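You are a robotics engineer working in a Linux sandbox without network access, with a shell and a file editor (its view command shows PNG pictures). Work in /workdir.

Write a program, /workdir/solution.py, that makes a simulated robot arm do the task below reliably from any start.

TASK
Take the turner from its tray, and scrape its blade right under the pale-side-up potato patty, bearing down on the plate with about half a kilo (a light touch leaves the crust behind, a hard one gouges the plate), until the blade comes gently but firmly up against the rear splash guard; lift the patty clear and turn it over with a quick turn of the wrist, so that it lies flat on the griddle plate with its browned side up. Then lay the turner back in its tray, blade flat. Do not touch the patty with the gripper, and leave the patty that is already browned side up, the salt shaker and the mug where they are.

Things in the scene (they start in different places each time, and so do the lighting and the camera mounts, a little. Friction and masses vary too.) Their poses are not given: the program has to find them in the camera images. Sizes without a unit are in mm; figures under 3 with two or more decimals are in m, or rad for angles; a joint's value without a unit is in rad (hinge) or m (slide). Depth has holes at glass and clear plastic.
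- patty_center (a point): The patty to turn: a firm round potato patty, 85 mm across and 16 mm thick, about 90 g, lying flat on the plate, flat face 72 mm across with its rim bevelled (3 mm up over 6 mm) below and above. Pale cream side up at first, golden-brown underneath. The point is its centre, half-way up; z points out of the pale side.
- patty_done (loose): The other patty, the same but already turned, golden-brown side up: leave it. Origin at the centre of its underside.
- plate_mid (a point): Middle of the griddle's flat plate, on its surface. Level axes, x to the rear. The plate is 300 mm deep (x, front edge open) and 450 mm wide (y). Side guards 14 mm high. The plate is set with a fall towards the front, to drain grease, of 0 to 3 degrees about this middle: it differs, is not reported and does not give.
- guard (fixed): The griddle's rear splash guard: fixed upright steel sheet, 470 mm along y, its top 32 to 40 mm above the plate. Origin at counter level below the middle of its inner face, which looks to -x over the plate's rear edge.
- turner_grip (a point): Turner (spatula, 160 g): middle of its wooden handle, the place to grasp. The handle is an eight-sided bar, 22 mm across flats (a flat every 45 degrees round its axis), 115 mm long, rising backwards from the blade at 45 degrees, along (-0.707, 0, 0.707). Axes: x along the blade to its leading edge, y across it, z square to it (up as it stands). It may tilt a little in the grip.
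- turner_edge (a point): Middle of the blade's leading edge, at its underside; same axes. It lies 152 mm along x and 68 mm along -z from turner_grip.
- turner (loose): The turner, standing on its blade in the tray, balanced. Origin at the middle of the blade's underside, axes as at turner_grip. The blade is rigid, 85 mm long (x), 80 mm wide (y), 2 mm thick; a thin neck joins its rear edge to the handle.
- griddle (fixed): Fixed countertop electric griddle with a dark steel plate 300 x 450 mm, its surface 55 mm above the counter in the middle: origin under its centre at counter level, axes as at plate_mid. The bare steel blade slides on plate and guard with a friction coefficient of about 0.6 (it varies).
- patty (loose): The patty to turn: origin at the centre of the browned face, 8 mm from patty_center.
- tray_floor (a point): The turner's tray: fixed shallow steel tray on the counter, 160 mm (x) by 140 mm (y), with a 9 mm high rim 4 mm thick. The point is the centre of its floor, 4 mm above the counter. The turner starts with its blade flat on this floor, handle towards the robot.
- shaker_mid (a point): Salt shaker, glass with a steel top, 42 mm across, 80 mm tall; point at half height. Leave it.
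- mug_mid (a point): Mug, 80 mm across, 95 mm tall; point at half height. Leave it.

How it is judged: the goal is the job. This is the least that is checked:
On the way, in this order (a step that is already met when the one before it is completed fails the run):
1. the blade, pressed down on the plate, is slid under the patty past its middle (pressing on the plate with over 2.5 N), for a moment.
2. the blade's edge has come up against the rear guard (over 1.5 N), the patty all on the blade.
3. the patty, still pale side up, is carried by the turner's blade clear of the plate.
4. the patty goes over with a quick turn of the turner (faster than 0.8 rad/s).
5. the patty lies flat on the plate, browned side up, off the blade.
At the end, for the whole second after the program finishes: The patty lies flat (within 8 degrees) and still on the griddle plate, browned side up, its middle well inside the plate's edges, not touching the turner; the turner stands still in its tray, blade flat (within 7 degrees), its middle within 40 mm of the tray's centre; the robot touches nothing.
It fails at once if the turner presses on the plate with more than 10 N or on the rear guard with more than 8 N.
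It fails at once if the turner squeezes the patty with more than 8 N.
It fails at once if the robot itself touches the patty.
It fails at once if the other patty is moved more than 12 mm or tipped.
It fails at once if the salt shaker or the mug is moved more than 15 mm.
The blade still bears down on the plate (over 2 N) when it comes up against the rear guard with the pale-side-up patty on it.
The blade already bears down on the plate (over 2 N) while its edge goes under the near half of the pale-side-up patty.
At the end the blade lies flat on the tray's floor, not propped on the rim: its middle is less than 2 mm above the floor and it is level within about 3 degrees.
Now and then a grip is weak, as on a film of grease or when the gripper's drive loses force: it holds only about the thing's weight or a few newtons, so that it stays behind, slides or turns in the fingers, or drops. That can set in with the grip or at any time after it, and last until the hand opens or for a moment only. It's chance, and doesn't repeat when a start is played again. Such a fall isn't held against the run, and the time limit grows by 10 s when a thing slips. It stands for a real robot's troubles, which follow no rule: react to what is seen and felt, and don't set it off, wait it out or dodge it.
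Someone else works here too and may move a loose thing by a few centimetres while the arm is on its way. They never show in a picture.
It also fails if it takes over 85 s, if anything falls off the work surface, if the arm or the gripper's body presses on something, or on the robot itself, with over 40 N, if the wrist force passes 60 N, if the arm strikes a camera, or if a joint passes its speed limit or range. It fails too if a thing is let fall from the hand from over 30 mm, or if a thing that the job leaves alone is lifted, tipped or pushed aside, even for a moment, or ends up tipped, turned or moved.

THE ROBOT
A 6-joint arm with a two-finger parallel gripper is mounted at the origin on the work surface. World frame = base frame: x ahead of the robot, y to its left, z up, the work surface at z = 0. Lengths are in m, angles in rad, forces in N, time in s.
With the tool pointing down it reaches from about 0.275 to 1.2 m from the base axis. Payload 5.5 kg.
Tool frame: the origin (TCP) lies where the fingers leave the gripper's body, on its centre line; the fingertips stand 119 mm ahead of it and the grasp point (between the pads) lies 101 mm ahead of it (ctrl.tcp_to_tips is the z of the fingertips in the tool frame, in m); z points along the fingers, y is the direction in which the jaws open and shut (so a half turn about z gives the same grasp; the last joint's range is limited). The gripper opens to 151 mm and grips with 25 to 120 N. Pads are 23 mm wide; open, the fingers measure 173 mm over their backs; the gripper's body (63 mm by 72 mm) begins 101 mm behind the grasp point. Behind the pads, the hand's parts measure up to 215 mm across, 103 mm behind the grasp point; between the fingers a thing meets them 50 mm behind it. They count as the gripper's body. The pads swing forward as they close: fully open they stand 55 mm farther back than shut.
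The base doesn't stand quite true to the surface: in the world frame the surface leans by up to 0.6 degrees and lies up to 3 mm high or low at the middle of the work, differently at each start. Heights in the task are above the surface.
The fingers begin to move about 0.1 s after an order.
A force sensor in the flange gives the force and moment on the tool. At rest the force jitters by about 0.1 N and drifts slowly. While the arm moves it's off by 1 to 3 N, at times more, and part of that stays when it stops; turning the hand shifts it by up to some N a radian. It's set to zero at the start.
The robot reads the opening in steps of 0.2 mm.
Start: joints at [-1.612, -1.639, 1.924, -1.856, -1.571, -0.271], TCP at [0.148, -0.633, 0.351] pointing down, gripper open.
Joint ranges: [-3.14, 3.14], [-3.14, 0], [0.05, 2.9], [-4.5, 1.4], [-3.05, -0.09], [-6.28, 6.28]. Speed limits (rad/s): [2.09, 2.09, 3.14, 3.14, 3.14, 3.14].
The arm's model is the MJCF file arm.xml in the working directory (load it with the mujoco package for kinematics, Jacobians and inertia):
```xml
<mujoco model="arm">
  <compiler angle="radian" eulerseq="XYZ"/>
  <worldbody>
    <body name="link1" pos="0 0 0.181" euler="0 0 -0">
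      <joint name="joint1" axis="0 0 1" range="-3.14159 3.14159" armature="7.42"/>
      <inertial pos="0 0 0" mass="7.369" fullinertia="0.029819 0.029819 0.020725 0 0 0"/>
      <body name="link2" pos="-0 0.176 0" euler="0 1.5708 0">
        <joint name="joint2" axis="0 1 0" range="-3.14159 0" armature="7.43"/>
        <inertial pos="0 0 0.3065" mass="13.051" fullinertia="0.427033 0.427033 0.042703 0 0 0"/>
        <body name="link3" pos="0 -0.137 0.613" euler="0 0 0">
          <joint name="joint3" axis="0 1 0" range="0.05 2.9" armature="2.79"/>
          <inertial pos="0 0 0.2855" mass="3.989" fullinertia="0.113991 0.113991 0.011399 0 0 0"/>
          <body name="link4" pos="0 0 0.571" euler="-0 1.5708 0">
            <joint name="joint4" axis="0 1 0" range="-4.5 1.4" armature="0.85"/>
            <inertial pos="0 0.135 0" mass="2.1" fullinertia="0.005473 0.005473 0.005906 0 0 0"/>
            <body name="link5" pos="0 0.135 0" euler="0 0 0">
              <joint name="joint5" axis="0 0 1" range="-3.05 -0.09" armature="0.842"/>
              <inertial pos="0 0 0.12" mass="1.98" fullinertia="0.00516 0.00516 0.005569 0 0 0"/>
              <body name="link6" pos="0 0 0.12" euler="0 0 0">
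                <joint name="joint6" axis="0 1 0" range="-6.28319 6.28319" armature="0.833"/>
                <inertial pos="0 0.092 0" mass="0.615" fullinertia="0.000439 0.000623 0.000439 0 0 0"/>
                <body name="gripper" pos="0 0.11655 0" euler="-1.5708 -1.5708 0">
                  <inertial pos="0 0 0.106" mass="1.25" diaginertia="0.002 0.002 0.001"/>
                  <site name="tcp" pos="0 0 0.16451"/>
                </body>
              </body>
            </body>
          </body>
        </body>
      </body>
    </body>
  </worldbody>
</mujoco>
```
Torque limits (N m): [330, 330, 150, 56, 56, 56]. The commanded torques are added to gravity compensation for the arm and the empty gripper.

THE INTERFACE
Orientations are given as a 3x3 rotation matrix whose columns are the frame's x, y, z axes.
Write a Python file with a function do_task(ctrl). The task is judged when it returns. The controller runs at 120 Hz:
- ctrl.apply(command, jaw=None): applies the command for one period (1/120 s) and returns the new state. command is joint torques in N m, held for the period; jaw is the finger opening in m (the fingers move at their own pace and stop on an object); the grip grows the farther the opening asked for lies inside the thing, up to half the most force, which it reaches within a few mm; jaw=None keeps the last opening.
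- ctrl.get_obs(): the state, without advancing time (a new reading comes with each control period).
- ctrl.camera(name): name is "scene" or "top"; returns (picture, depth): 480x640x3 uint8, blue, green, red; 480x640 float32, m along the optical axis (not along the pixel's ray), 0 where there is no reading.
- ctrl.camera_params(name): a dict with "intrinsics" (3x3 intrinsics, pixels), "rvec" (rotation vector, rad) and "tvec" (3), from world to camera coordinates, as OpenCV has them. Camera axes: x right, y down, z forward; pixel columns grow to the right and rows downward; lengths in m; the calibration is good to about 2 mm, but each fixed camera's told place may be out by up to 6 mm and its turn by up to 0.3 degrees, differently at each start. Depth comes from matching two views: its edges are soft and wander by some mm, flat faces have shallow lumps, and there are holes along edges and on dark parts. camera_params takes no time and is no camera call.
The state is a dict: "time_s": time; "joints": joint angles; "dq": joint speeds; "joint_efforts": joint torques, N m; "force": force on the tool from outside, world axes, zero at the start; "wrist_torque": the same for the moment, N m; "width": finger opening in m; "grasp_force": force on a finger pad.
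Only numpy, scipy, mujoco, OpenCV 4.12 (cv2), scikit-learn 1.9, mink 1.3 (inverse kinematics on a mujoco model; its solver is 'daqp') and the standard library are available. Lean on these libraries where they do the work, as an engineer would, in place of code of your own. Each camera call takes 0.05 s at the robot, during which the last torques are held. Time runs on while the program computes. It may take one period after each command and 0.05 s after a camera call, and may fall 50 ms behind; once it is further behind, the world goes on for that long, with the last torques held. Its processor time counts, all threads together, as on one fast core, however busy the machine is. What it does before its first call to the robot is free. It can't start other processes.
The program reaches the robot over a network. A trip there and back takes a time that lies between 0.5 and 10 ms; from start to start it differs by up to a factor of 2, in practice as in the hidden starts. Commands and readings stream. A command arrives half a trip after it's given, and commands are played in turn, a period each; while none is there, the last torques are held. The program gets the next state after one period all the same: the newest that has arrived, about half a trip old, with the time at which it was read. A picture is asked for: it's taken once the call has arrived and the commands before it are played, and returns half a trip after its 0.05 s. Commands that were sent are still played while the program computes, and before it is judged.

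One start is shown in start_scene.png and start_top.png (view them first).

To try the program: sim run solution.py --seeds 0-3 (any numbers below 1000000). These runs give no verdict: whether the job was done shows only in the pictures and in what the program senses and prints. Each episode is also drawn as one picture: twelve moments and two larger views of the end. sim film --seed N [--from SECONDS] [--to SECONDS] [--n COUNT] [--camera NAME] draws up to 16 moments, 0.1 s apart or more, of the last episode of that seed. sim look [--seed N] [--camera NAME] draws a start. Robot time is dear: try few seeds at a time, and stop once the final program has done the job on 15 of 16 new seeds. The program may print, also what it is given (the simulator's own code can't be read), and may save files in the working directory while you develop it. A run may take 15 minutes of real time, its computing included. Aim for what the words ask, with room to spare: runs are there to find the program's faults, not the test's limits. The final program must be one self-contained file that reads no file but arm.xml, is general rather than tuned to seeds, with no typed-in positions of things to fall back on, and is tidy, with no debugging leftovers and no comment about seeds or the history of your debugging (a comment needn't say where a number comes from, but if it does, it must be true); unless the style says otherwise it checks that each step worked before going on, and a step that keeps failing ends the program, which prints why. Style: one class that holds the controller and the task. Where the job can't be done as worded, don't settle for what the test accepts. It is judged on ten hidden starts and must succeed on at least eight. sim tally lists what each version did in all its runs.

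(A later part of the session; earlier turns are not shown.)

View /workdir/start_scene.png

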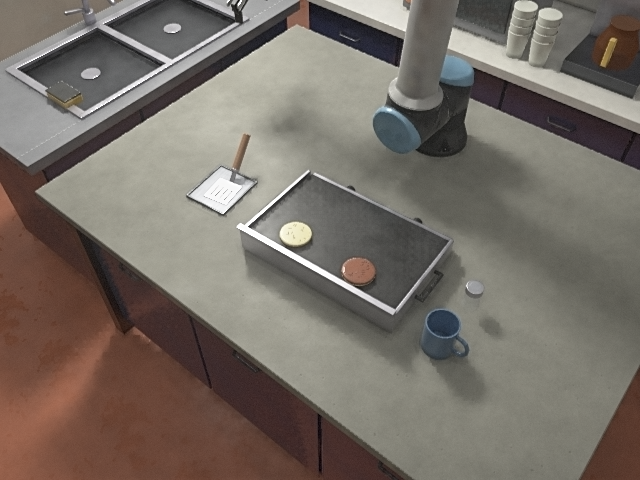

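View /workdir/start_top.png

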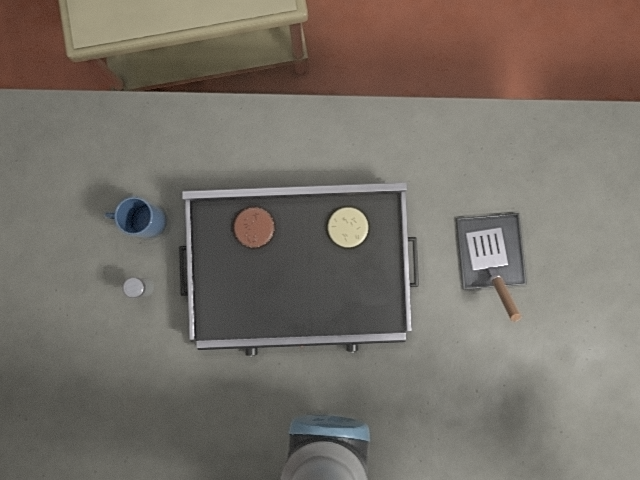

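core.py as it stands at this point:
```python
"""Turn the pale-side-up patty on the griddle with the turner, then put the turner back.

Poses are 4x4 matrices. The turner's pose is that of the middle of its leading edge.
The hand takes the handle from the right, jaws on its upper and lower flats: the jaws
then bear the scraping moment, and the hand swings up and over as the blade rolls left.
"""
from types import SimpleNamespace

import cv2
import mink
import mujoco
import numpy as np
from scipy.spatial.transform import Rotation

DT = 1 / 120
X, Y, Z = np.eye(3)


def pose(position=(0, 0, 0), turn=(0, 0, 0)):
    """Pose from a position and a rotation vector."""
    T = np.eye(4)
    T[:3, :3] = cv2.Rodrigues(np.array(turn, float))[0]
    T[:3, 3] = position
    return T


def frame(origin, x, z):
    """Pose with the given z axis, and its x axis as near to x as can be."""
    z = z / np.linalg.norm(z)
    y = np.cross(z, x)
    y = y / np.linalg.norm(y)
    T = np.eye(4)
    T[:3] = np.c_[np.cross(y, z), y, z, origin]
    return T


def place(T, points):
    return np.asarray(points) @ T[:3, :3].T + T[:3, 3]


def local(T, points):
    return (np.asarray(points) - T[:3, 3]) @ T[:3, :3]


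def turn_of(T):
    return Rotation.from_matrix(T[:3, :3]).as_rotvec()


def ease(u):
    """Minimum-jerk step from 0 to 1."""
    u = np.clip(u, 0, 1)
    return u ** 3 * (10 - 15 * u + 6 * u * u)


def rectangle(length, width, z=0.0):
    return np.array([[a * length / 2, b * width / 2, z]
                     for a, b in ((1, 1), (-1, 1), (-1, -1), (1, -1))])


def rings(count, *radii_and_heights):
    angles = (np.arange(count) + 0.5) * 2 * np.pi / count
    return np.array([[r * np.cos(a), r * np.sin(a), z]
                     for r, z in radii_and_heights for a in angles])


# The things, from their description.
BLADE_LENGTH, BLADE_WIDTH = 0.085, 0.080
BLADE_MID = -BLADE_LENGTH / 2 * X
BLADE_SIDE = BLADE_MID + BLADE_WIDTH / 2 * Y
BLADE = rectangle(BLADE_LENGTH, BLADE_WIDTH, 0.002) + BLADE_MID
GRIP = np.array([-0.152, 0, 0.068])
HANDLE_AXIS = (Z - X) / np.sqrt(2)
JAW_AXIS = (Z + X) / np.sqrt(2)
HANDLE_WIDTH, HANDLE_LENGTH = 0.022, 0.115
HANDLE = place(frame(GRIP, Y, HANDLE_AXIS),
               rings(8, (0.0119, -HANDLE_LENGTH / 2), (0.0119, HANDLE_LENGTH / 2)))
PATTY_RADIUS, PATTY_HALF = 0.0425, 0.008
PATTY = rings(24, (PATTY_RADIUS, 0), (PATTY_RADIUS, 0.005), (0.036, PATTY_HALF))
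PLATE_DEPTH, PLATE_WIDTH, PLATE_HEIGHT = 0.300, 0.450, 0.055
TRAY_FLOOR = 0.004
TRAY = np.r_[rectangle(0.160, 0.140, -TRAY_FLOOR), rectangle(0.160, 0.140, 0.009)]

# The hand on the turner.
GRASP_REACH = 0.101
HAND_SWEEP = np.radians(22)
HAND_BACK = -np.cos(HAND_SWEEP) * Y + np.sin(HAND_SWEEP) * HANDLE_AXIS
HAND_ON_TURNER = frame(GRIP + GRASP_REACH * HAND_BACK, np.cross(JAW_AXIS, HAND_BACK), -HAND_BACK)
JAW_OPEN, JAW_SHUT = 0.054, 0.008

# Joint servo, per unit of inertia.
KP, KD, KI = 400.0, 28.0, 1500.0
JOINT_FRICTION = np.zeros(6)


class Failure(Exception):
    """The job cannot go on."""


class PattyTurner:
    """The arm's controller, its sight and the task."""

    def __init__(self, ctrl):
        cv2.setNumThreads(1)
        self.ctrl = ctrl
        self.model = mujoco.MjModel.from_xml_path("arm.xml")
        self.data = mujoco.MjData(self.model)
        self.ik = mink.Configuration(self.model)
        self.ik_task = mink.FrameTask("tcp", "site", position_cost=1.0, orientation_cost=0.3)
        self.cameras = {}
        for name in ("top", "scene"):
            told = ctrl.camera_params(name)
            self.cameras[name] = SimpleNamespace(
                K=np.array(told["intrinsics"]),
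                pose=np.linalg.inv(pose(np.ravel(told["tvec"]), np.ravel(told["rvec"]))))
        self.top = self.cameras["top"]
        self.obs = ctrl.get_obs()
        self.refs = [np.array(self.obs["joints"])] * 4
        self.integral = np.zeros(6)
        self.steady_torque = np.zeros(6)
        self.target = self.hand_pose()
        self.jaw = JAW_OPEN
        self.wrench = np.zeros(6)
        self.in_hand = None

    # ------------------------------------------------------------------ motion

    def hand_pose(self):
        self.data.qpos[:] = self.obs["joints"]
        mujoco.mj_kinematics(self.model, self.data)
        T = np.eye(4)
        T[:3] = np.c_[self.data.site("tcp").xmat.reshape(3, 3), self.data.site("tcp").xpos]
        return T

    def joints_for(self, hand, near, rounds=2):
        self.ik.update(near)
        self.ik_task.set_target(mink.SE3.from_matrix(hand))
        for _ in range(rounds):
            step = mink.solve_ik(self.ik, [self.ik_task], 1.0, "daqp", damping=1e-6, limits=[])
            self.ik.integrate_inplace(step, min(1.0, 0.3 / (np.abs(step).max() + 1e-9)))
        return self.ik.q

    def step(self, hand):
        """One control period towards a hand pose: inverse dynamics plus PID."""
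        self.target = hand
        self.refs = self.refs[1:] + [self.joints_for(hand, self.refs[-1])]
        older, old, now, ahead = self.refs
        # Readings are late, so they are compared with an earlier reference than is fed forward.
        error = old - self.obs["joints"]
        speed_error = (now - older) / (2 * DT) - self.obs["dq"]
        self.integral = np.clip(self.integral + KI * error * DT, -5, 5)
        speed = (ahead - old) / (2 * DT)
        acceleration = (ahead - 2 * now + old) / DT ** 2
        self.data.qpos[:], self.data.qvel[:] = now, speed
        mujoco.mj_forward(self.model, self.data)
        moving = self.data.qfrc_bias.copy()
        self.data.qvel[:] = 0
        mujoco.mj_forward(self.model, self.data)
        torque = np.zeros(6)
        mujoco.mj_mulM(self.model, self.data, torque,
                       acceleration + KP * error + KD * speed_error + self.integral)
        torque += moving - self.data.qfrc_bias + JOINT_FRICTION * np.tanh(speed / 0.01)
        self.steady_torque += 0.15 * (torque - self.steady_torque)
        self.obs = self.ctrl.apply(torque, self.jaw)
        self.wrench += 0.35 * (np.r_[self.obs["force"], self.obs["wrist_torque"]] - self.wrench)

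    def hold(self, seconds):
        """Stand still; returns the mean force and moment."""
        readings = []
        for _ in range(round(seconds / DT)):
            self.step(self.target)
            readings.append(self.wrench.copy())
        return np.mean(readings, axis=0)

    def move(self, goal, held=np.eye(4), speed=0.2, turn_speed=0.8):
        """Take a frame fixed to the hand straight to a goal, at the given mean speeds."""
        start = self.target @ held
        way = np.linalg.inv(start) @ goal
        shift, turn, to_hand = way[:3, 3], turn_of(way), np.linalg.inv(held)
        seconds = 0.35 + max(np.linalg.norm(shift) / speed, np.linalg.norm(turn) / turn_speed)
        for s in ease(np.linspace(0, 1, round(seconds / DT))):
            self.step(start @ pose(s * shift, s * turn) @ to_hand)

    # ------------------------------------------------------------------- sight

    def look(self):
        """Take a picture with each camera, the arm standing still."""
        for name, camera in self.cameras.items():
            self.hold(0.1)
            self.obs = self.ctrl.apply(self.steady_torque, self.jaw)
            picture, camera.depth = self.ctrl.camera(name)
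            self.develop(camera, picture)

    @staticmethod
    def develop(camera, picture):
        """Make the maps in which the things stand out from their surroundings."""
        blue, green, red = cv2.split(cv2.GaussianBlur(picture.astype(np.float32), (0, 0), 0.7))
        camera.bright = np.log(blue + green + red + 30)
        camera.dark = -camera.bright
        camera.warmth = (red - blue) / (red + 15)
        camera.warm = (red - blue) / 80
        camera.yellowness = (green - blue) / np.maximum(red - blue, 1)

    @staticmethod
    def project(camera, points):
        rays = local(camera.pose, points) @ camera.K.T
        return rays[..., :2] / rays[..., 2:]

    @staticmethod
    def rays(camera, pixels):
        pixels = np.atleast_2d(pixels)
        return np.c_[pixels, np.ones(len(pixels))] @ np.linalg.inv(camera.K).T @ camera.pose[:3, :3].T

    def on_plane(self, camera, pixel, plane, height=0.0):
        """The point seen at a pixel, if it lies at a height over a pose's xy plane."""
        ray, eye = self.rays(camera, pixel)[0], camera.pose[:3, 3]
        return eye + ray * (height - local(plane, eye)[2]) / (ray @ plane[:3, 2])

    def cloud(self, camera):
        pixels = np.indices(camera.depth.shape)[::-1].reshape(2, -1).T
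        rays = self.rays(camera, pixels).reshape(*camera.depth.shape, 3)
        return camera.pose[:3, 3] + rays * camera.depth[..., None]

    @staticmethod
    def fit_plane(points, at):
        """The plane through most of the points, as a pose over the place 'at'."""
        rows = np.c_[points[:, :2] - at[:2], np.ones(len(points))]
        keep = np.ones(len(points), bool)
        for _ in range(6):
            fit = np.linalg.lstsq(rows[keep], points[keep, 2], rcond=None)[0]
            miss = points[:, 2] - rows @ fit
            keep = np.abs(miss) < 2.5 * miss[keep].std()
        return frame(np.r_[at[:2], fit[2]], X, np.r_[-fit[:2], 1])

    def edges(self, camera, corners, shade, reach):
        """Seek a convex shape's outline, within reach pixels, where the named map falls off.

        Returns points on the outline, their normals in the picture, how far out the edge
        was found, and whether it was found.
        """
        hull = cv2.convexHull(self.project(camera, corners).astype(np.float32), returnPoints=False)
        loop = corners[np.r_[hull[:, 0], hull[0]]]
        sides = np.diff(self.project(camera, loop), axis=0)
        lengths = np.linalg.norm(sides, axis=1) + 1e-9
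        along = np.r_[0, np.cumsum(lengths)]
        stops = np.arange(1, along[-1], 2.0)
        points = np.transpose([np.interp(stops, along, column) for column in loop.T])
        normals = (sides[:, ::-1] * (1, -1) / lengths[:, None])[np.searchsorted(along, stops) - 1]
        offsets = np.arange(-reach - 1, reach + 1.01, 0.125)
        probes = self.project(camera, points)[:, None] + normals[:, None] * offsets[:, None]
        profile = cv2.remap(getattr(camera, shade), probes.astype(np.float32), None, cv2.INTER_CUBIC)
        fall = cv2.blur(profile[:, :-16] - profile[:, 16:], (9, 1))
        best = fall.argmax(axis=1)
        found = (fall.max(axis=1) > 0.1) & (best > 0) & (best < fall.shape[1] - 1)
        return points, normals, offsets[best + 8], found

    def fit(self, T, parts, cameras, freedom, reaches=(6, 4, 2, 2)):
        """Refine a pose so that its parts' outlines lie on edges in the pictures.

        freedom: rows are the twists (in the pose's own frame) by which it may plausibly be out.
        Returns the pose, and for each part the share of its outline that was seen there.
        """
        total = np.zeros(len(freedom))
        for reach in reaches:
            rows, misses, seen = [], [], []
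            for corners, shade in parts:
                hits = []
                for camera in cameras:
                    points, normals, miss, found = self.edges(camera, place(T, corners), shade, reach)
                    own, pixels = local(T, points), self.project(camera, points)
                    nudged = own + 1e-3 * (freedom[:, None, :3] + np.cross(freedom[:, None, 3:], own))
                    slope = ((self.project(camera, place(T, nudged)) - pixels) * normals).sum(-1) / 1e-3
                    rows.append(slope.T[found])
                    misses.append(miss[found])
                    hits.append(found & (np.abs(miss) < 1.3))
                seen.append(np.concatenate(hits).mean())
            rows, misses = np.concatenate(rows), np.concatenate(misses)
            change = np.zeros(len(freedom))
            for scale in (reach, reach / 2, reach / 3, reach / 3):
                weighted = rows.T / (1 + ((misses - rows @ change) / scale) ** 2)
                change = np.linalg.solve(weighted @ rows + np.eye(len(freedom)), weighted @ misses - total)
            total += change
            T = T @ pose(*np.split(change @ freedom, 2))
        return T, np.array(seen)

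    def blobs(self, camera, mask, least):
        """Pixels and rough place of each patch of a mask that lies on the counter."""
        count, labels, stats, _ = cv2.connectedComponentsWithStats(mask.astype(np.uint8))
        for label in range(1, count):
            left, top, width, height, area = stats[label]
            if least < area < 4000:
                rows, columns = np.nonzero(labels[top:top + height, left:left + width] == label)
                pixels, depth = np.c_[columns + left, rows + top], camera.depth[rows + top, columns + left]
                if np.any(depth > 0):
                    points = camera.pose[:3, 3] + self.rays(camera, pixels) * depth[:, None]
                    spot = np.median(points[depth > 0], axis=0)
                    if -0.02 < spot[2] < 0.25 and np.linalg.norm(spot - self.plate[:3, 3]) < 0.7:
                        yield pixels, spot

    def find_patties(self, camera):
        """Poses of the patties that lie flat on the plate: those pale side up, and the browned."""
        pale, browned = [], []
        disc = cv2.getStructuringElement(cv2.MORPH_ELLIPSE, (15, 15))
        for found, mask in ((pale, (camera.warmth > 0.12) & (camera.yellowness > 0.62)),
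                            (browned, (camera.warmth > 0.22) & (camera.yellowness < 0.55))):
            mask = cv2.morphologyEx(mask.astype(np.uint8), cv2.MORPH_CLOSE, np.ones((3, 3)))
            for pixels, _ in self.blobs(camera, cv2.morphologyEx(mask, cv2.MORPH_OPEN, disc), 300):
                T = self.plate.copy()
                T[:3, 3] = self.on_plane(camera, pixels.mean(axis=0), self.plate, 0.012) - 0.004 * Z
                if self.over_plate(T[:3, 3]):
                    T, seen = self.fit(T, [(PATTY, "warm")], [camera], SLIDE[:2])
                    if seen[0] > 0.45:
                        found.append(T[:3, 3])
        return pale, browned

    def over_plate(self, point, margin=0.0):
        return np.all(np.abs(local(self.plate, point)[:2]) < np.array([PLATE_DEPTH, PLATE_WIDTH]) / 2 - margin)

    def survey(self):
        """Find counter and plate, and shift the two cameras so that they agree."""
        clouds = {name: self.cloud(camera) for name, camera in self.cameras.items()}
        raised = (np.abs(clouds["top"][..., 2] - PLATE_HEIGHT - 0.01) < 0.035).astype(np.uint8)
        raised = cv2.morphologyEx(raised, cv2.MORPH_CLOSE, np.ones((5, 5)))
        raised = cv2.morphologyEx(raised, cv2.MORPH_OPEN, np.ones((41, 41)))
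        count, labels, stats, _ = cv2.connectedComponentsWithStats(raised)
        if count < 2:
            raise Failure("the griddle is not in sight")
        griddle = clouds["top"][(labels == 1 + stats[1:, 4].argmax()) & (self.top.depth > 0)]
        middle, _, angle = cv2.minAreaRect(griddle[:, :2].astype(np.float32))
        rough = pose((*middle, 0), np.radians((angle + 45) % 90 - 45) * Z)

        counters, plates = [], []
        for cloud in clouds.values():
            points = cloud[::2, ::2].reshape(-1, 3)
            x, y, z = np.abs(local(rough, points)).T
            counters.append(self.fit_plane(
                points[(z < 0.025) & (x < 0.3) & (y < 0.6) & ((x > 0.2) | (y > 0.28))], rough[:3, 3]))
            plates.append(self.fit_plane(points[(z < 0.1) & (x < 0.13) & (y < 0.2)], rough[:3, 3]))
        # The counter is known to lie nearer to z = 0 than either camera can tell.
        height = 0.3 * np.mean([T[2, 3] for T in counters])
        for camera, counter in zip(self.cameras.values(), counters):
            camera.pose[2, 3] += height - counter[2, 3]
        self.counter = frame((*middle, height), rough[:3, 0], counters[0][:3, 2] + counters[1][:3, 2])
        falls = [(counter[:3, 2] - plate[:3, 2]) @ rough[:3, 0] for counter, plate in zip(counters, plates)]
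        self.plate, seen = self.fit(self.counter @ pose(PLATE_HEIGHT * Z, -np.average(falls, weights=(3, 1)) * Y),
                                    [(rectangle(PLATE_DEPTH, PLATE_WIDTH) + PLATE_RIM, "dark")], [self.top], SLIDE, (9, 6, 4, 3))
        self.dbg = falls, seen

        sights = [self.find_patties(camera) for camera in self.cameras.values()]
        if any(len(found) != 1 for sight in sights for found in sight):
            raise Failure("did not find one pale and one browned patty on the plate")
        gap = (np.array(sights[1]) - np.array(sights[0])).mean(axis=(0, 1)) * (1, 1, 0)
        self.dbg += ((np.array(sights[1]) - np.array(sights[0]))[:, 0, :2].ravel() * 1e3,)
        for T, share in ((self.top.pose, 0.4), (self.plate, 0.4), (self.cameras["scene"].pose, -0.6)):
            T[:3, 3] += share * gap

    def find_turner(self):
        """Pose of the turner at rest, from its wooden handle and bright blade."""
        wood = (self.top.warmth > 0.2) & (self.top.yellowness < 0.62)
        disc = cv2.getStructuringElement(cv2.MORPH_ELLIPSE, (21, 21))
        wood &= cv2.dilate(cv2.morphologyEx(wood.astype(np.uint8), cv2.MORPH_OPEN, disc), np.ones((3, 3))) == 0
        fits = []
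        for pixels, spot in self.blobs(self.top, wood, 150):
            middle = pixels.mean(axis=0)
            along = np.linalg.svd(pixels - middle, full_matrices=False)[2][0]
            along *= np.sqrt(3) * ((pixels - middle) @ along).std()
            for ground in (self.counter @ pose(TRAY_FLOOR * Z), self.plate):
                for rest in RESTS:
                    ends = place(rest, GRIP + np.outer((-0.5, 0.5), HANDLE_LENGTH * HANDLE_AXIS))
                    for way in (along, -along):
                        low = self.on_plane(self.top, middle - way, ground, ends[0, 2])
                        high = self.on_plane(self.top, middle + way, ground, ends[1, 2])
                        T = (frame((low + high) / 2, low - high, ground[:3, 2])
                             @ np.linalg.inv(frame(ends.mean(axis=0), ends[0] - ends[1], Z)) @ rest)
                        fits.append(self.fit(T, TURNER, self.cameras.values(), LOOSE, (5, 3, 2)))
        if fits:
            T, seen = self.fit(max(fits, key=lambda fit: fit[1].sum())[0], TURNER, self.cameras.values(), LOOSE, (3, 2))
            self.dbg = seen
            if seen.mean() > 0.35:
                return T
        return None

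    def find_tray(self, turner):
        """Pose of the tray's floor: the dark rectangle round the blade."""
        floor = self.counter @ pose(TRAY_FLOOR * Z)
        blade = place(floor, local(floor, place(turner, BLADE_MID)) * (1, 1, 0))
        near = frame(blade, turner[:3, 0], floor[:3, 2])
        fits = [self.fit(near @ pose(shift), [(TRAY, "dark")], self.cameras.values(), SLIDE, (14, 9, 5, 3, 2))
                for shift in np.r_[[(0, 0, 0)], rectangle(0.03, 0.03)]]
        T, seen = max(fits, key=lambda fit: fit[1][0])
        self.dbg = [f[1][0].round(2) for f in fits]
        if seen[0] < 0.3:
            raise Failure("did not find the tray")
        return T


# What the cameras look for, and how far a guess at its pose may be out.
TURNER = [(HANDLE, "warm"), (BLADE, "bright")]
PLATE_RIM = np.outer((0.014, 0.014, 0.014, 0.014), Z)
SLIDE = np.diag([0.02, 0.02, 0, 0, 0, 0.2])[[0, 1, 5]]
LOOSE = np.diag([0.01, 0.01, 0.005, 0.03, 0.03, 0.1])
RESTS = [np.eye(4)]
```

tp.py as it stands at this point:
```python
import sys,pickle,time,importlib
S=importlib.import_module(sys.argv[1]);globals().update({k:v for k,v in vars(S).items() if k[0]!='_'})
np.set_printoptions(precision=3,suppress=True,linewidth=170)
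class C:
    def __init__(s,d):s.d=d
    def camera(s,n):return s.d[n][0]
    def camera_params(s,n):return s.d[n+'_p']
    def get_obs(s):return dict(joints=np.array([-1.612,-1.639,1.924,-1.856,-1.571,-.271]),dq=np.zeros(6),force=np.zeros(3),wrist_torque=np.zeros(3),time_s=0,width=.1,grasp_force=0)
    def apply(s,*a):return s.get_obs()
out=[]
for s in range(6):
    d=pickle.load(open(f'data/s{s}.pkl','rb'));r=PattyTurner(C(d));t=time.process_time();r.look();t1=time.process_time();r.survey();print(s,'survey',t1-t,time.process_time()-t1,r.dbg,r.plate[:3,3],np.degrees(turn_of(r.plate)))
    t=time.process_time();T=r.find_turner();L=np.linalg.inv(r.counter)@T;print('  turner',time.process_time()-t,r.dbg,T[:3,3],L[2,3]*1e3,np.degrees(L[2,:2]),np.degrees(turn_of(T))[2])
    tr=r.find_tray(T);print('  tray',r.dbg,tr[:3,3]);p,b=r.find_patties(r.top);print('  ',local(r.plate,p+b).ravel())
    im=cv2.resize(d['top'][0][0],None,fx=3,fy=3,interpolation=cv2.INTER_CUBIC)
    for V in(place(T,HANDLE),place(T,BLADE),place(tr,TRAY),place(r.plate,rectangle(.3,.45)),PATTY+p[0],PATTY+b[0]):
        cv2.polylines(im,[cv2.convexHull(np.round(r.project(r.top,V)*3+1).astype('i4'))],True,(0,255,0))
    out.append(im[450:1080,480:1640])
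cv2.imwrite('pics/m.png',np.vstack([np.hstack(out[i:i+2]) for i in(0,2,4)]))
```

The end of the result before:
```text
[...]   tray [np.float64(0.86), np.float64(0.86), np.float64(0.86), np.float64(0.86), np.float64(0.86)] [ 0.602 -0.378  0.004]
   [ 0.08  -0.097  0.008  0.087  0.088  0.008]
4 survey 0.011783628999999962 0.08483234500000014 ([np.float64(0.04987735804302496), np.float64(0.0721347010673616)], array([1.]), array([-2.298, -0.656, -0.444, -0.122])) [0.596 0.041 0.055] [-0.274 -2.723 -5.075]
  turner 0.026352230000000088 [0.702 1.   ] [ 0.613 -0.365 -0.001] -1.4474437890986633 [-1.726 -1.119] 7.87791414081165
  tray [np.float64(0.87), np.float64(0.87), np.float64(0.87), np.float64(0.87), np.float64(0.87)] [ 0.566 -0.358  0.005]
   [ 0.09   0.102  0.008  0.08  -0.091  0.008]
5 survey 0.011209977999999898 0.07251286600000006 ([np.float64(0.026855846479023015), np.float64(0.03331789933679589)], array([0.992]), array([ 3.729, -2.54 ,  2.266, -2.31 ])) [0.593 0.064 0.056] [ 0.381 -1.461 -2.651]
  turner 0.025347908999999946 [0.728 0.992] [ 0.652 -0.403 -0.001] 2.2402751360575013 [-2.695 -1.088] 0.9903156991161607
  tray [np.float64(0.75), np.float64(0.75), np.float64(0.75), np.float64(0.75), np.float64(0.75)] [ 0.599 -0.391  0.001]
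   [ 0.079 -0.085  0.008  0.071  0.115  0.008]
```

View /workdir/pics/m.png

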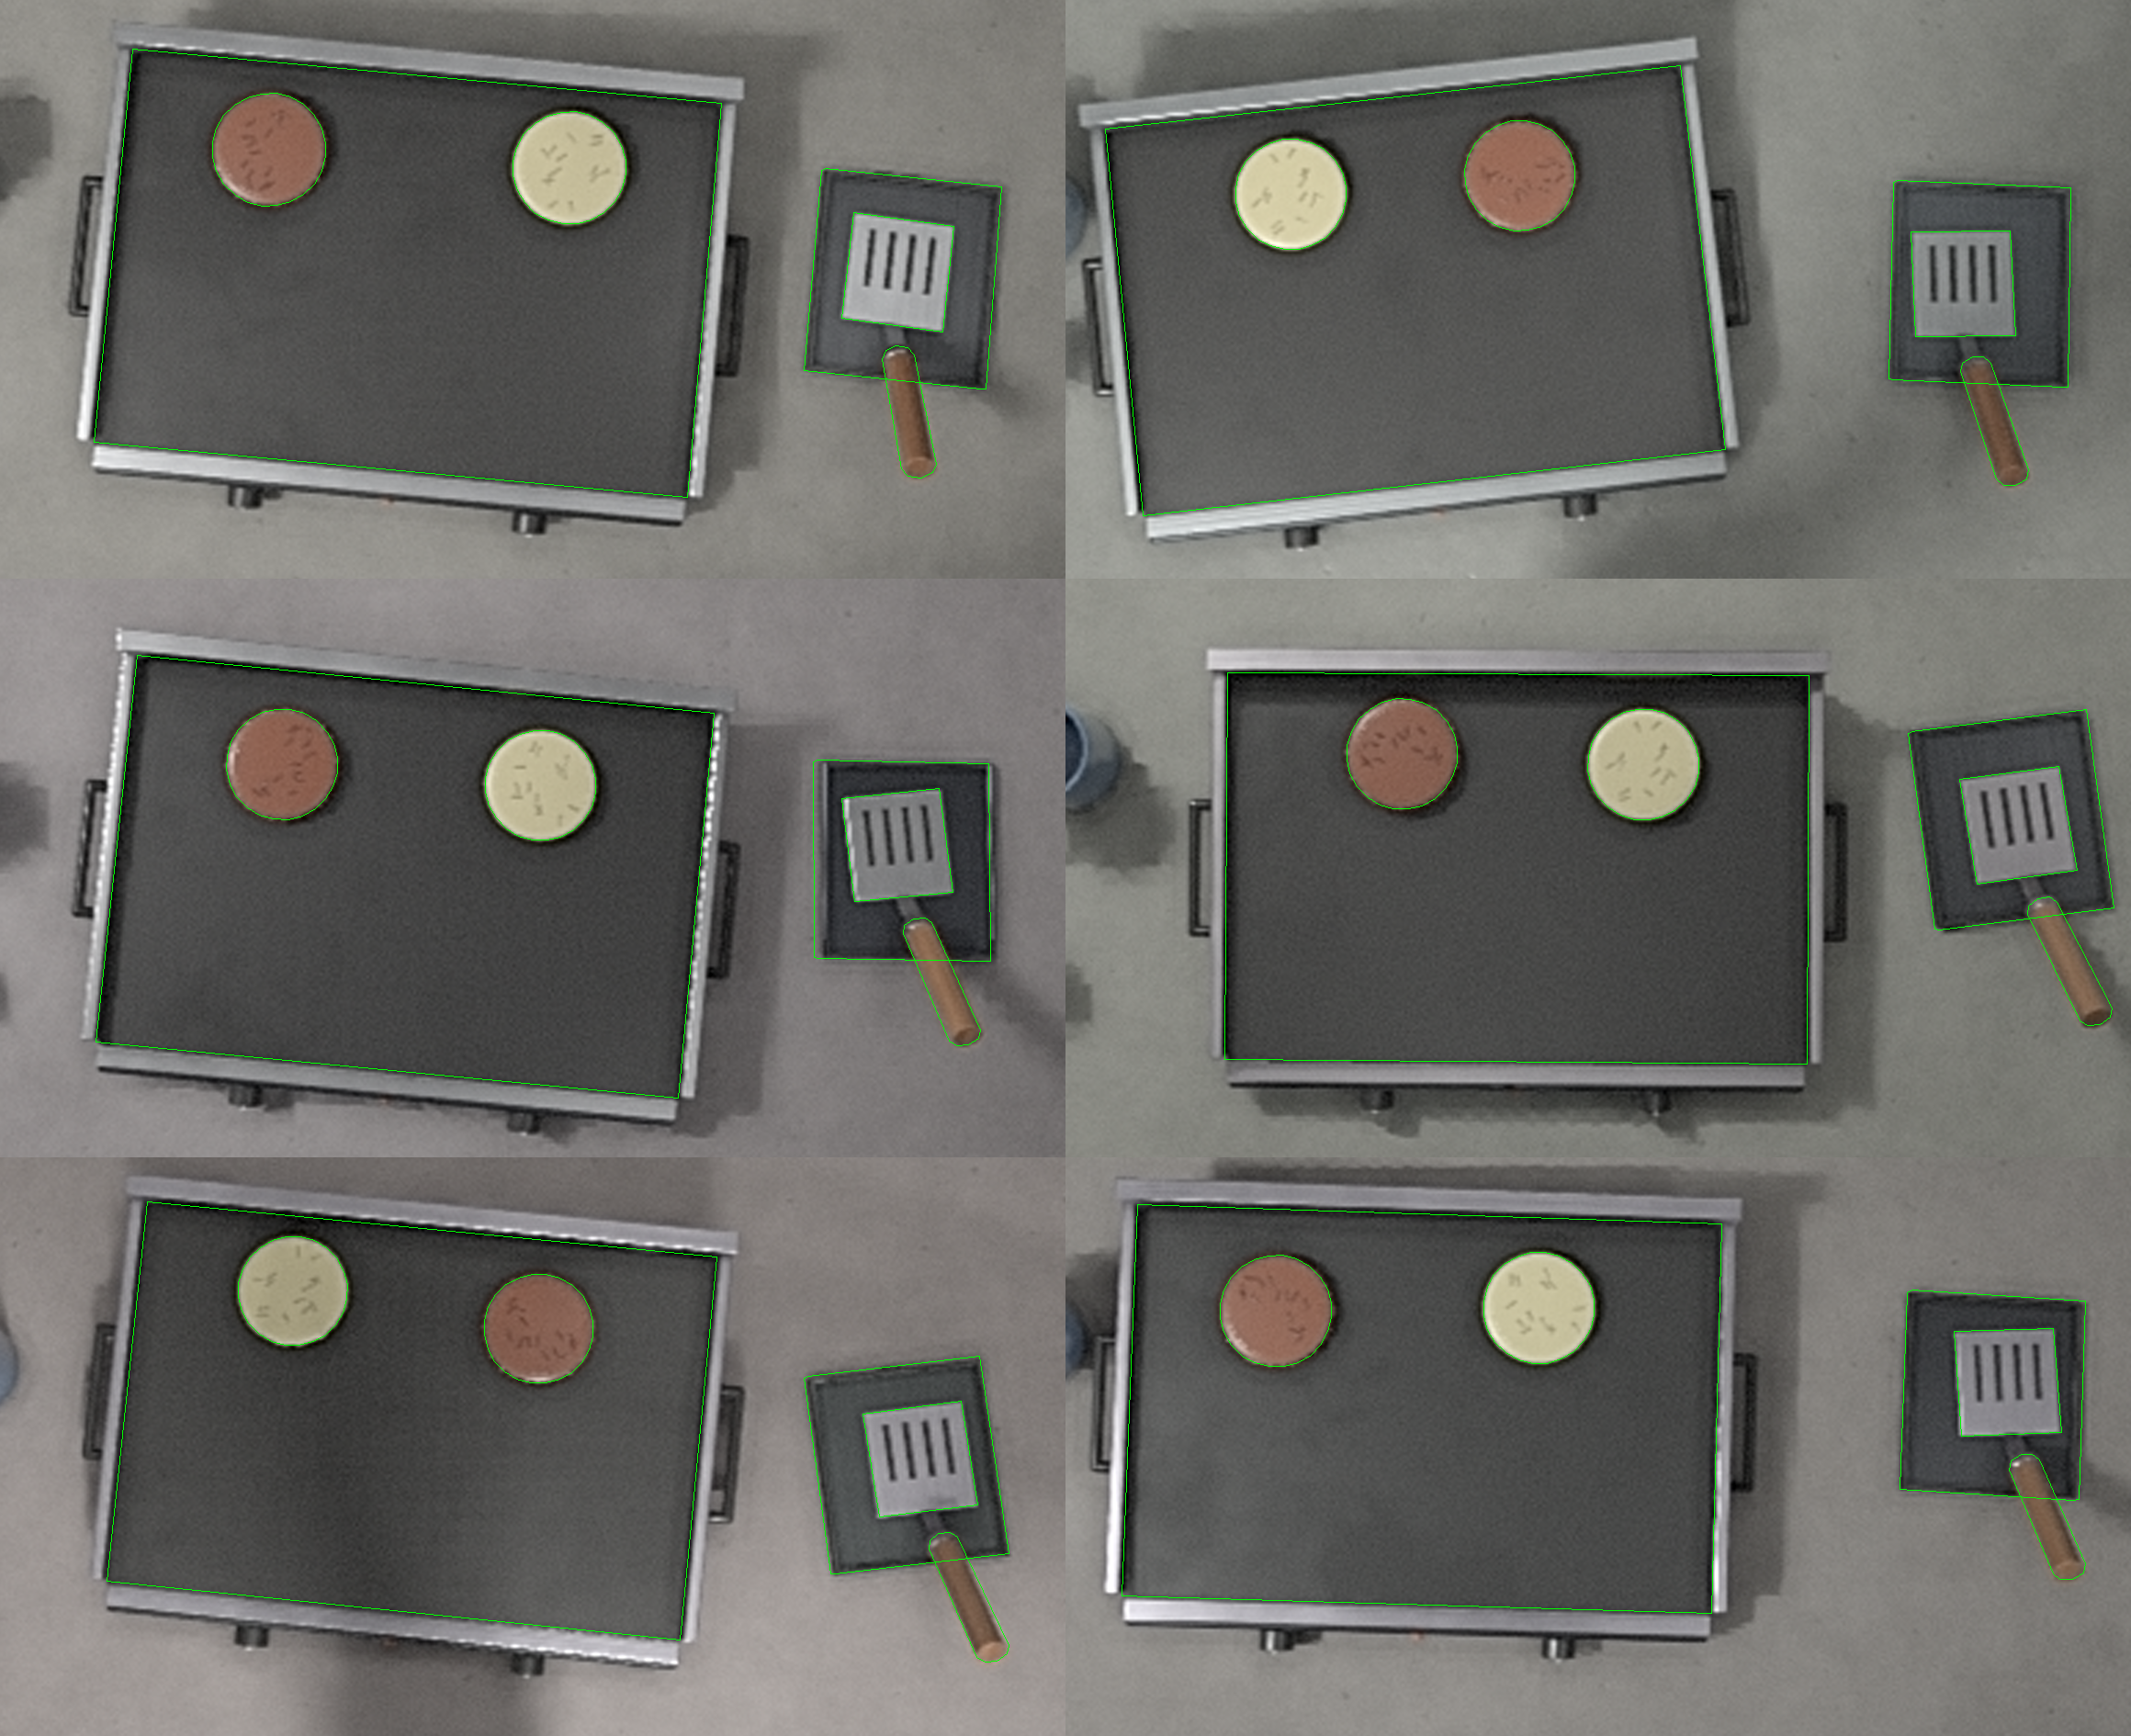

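```bash
cd /workdir; python - <<'E'
s=open('core.py').read()
s=s.replace("""        for cloud in clouds.values():
            points = cloud[::2, ::2].reshape(-1, 3)
""","""        for name, camera in self.cameras.items():
            points = clouds[name][camera.warmth < 0.15][::3]
""")
open('core.py','w').write(s)
s=open('tp.py').read()
s=s.replace("    tr=r.find_tray","""    T0=frame(place(r.counter,local(r.counter,T[:3,3])*(1,1,0)+.004*Z),T[:3,0],r.counter[:3,2]);F=np.diag([.02,.02,.02,0,0,.2])
    B,_=r.fit(T0,TURNER[1:],r.cameras.values(),F);H,_=r.fit(B,TURNER[:1],r.cameras.values(),F[:3]);print('  H-B',local(B,H[:3,3])*1e3,local(r.counter,B[:3,3])[2]*1e3,[np.degrees(turn_of(r.fit(B,TURNER[1:],[c],SLIDE,(2,2))[0]))[2].round(2) for c in r.cameras.values()])
    tr=r.find_tray""")
open('tp.py','w').write(s)
E
OPENBLAS_NUM_THREADS=1 python tp.py core | grep -E "survey|H-B"
cat > log.py <<'E'

import pickle as _pk, traceback as _tb
np.set_printoptions(precision=3,suppress=True,linewidth=170)
class _Tap:
    def __init__(s,c): s.c=c;s.rows=[];s.pics=[];s.r=None;s.camera_params=c.camera_params;s.get_obs=c.get_obs
    def camera(s,n):
        x=s.c.camera(n);s.pics.append((s.r.obs['time_s'],n,x[0],x[1].astype('f2') if len(s.pics)>1 else x[1]));return x
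    def apply(s,t,j=None):
        o=s.c.apply(t,j);s.rows.append(np.r_[o['time_s'],o['joints'],o['dq'],s.r.refs[-3],t,o['force'],o['wrist_torque'],o['width'],o['grasp_force'],s.r.target[:3,3]]);return o
def do_task(ctrl):
    c=_Tap(ctrl);r=c.r=PattyTurner(c);k=abs(hash(tuple(np.ravel(ctrl.camera_params('top')['tvec']))))%100000;print('log',k)
    try: main(r)
    except Exception: print(_tb.format_exc()[-700:])
    finally: _pk.dump(dict(rows=np.array(c.rows),pics=c.pics,cams={n:(v.K,v.pose) for n,v in r.cameras.items()},plate=r.plate,counter=r.counter,in_hand=r.in_hand,extra=getattr(r,'extra',None)),open(f'data/log_{k}.pkl','wb'))
E
cat > e1.py <<'E'
def main(r):
    P=lambda *a:print(round(r.obs['time_s'],2),*a)
    r.look();r.survey();T=r.find_turner()
    T=frame(place(r.counter,local(r.counter,T[:3,3])*(1,1,0)+.004*Z),T[:3,0],r.counter[:3,2])
    T,_=r.fit(T,TURNER[1:],r.cameras.values(),SLIDE)
    H=pose(.002*Z)@T@HAND_ON_TURNER
    P('go');r.move(pose(.02*Z)@H@pose(-.07*Z));P('pre',r.hold(.3));r.look()
    r.move(H,speed=.08);P('at',r.hold(.3));r.jaw=JAW_SHUT
    z=r.wrench.copy()
    for i in range(150): r.step(pose(np.clip((r.wrench-z)[:3]*.001,-.02,.02)*DT)@r.target)
    P('shut',r.hold(.2),r.obs['width'],r.obs['grasp_force'],(r.target-H)[:3,3])
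    r.in_hand=np.linalg.inv(HAND_ON_TURNER)
    r.move(pose(.1*Z)@r.target,speed=.1);P('up',r.hold(.5));r.look()
    G=r.plate@pose((0,-.05,.02),.07*Y);r.move(G,r.in_hand);P('over',r.hold(.5));r.look()
    B,seen=r.fit(G,TURNER[1:],r.cameras.values(),np.r_[np.eye(6)[:3]*.02,[np.r_[0,0,0,.1*JAW_AXIS]]],(9,5,3,2));D=np.linalg.inv(G)@B;P(seen,D[:3,3]*1e3,np.degrees(turn_of(D)))
    for v,n in((-.03*X,240),(.015*X,240),(.005*X,180),(-.005*Z,180)):
        P('v',v)
        for i in range(n): r.step(pose(v*DT*ease(i/25)*ease((n-i)/25))@r.target)
        r.hold(.4)
    z=r.hold(.2)
    for i in range(600):
        r.step(pose(Z*DT*.0012*((r.wrench-z)[2]-5))@r.target)
    P('end',r.wrench-z)
E
cat core.py e1.py log.py > t.py; sim run t.py --seeds 0
cat > pl.py <<'E'
import numpy as np,cv2,pickle,sys,mujoco
def plot(t,panels,fn='pics/p.png',W=1700,H=230):
    out=[];cols=[(0,0,220),(0,160,0),(220,0,0),(0,160,220),(200,0,200),(90,90,90)]
    for name,y in panels:
        y=y.reshape(len(t),-1);im=np.full((H,W,3),255,'u1');lo,hi=y.min(),y.max()+1e-9
        fx=lambda a:60+(a-t[0])/(t[-1]-t[0])*(W-70);fy=lambda a:H-15-(a-lo)/(hi-lo)*(H-25)
        def ticks(a,b,n):
            s=10**np.floor(np.log10((b-a)/n));s*=[k for k in(1,2,5,10) if (b-a)/(s*k)<=n][0];return np.arange(np.ceil(a/s),b/s)*s
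        for v in ticks(lo,hi,9):cv2.line(im,(60,int(fy(v))),(W,int(fy(v))),(225,)*3);cv2.putText(im,f'{v:.3g}',(2,int(fy(v))+4),0,.4,(0,0,0))
        for v in ticks(t[0],t[-1],30):cv2.line(im,(int(fx(v)),0),(int(fx(v)),H),(225,)*3);cv2.putText(im,f'{v:.4g}',(int(fx(v)),H-2),0,.4,(0,0,0))
        for k in range(y.shape[1]):cv2.polylines(im,[np.c_[fx(t),fy(y[:,k])].astype('i4')],False,cols[k],1,cv2.LINE_AA)
        cv2.putText(im,name,(70,15),0,.55,(0,0,0));im[-1]=0;out.append(im)
    cv2.imwrite(fn,np.vstack(out))
m=mujoco.MjModel.from_xml_path('arm.xml');d=mujoco.MjData(m)
def fk(q):
    d.qpos[:]=q;mujoco.mj_kinematics(m,d);T=np.eye(4);T[:3]=np.c_[d.site_xmat[0].reshape(3,3),d.site_xpos[0]];return T
if __name__=="__main__":
    L=pickle.load(open(f'data/log_{sys.argv[1]}.pkl','rb'));r=L['rows']
    if len(sys.argv)>2:r=r[(r[:,0]>float(sys.argv[2]))&(r[:,0]<float(sys.argv[3]))]
    ih=L['in_hand'] if L['in_hand'] is not None else np.eye(4)
    E=np.array([(np.linalg.inv(L['plate'])@fk(q)@ih)[:3,3] for q in r[:,1:7]]);Er=np.array([(np.linalg.inv(L['plate'])@fk(q)@ih)[:3,3] for q in r[:,13:19]])
    plot(r[:,0],[('edge err mm',(E-Er)*1e3),('edge z',np.minimum(E[:,2]*1e3,15)),('dq',r[:,7:13]),('tau',r[:,19:25]),('F',r[:,25:28]),('M',r[:,28:31]),('width,grip',r[:,31:33]*(1e3,1))])
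E
python pl.py 40436
```

View /workdir/pics/p.png

```text
0 survey 0.03282315499999999 0.11483964899999999 ([np.float64(0.030505938548584594), np.float64(0.03154983419600226)], array([0.994]), array([-16.225,  -2.695, -16.325,  -1.8  ])) [0.581 0.022 0.056] [ 0.362 -1.6   -5.69 ]
  H-B [ 3.355 -0.165  0.483] 3.551117406349917 [np.float64(-8.29), np.float64(-8.25)]
1 survey 0.013056960000000006 0.089500739 ([np.float64(0.018941522960481585), np.float64(0.021545191203487638)], array([0.992]), array([ 4.535, -7.724,  4.394, -8.776])) [0.573 0.082 0.054] [ 0.256 -0.609  5.224]
  H-B [5.261 1.169 1.697] 5.119244557108063 [np.float64(-0.33), np.float64(-0.65)]
2 survey 0.017611222999999954 0.10200161899999993 ([np.float64(0.03526981503339139), np.float64(0.024772498820333853)], array([0.989]), array([-5.594,  8.931, -6.265,  7.913])) [0.566 0.028 0.055] [ 0.45  -2.067 -4.724]
  H-B [-4.351 -5.504 -8.772] 3.513209525673663 [np.float64(6.19), np.float64(6.59)]
3 survey 0.010117828000000051 0.08138995299999996 ([np.float64(0.03767125293872223), np.float64(0.026400179477292524)], array([0.98]), array([2.974, 3.036, 2.325, 3.946])) [0.553 0.017 0.055] [ 0.026 -2.601  0.961]
  H-B [6.283 0.385 2.183] 4.3456627885708405 [np.float64(9.46), np.float64(9.58)]
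4 survey 0.013123121000000015 0.09634201399999998 ([np.float64(0.04861236054162541), np.float64(0.04868332618561253)], array([0.997]), array([-2.832, -1.155, -0.967, -0.441])) [0.596 0.04  0.055] [-0.255 -2.335 -5.07 ]
  H-B [ 3.092 -0.347  2.393] -0.6986495443163183 [np.float64(7.37), np.float64(7.92)]
5 survey 0.011447718999999967 0.08150215100000002 ([np.float64(0.026546838194621652), np.float64(0.02634163394533104)], array([0.992]), array([ 3.762, -2.571,  2.215, -2.345])) [0.593 0.064 0.056] [ 0.385 -1.347 -2.65 ]
  H-B [ 4.829  5.353 14.918] 2.1188344828252554 [np.float64(0.91), np.float64(1.34)]
seed 0: ran (26.41 s, 0.09 s of it while the program computed)
  peaks (forces smoothed over 0.04 s; joint_speed as a share of its limit): {'wrist_N': 4.63, 'joint_speed': 0.27}
  printed:
    log 40436
    0.27 go
    2.85 pre [-4.551 -5.537  9.833 -2.563  1.064  0.013]
    4.79 at [-4.59  -5.613  9.863 -2.561  1.065  0.015]
    6.24 shut [-4.186 -6.068  9.893 -2.675  1.018 -0.234] 0.019223999999999998 59.73866948065897 [ 0.001 -0.     0.001]
    8.09 up [-3.998 -5.229  8.105 -3.081  1.419  0.006]
    10.99 over [-4.17  -5.661  8.734 -3.134  1.228  0.017]
    11.26 [1.] [ 0.552 -0.271 -1.844] [-0.659 -0.    -0.659]
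    11.26 v [-0.03 -0.   -0.  ]
    13.71 v [0.015 0.    0.   ]
    16.11 v [0.005 0.    0.   ]
    18.01 v [-0.    -0.    -0.005]
    25.11 end [-2.661 -0.037  4.762  1.672 -0.933  0.845]
seed 0 drawn, picture: /workdir/pics/film_7_0.png
1 run
```

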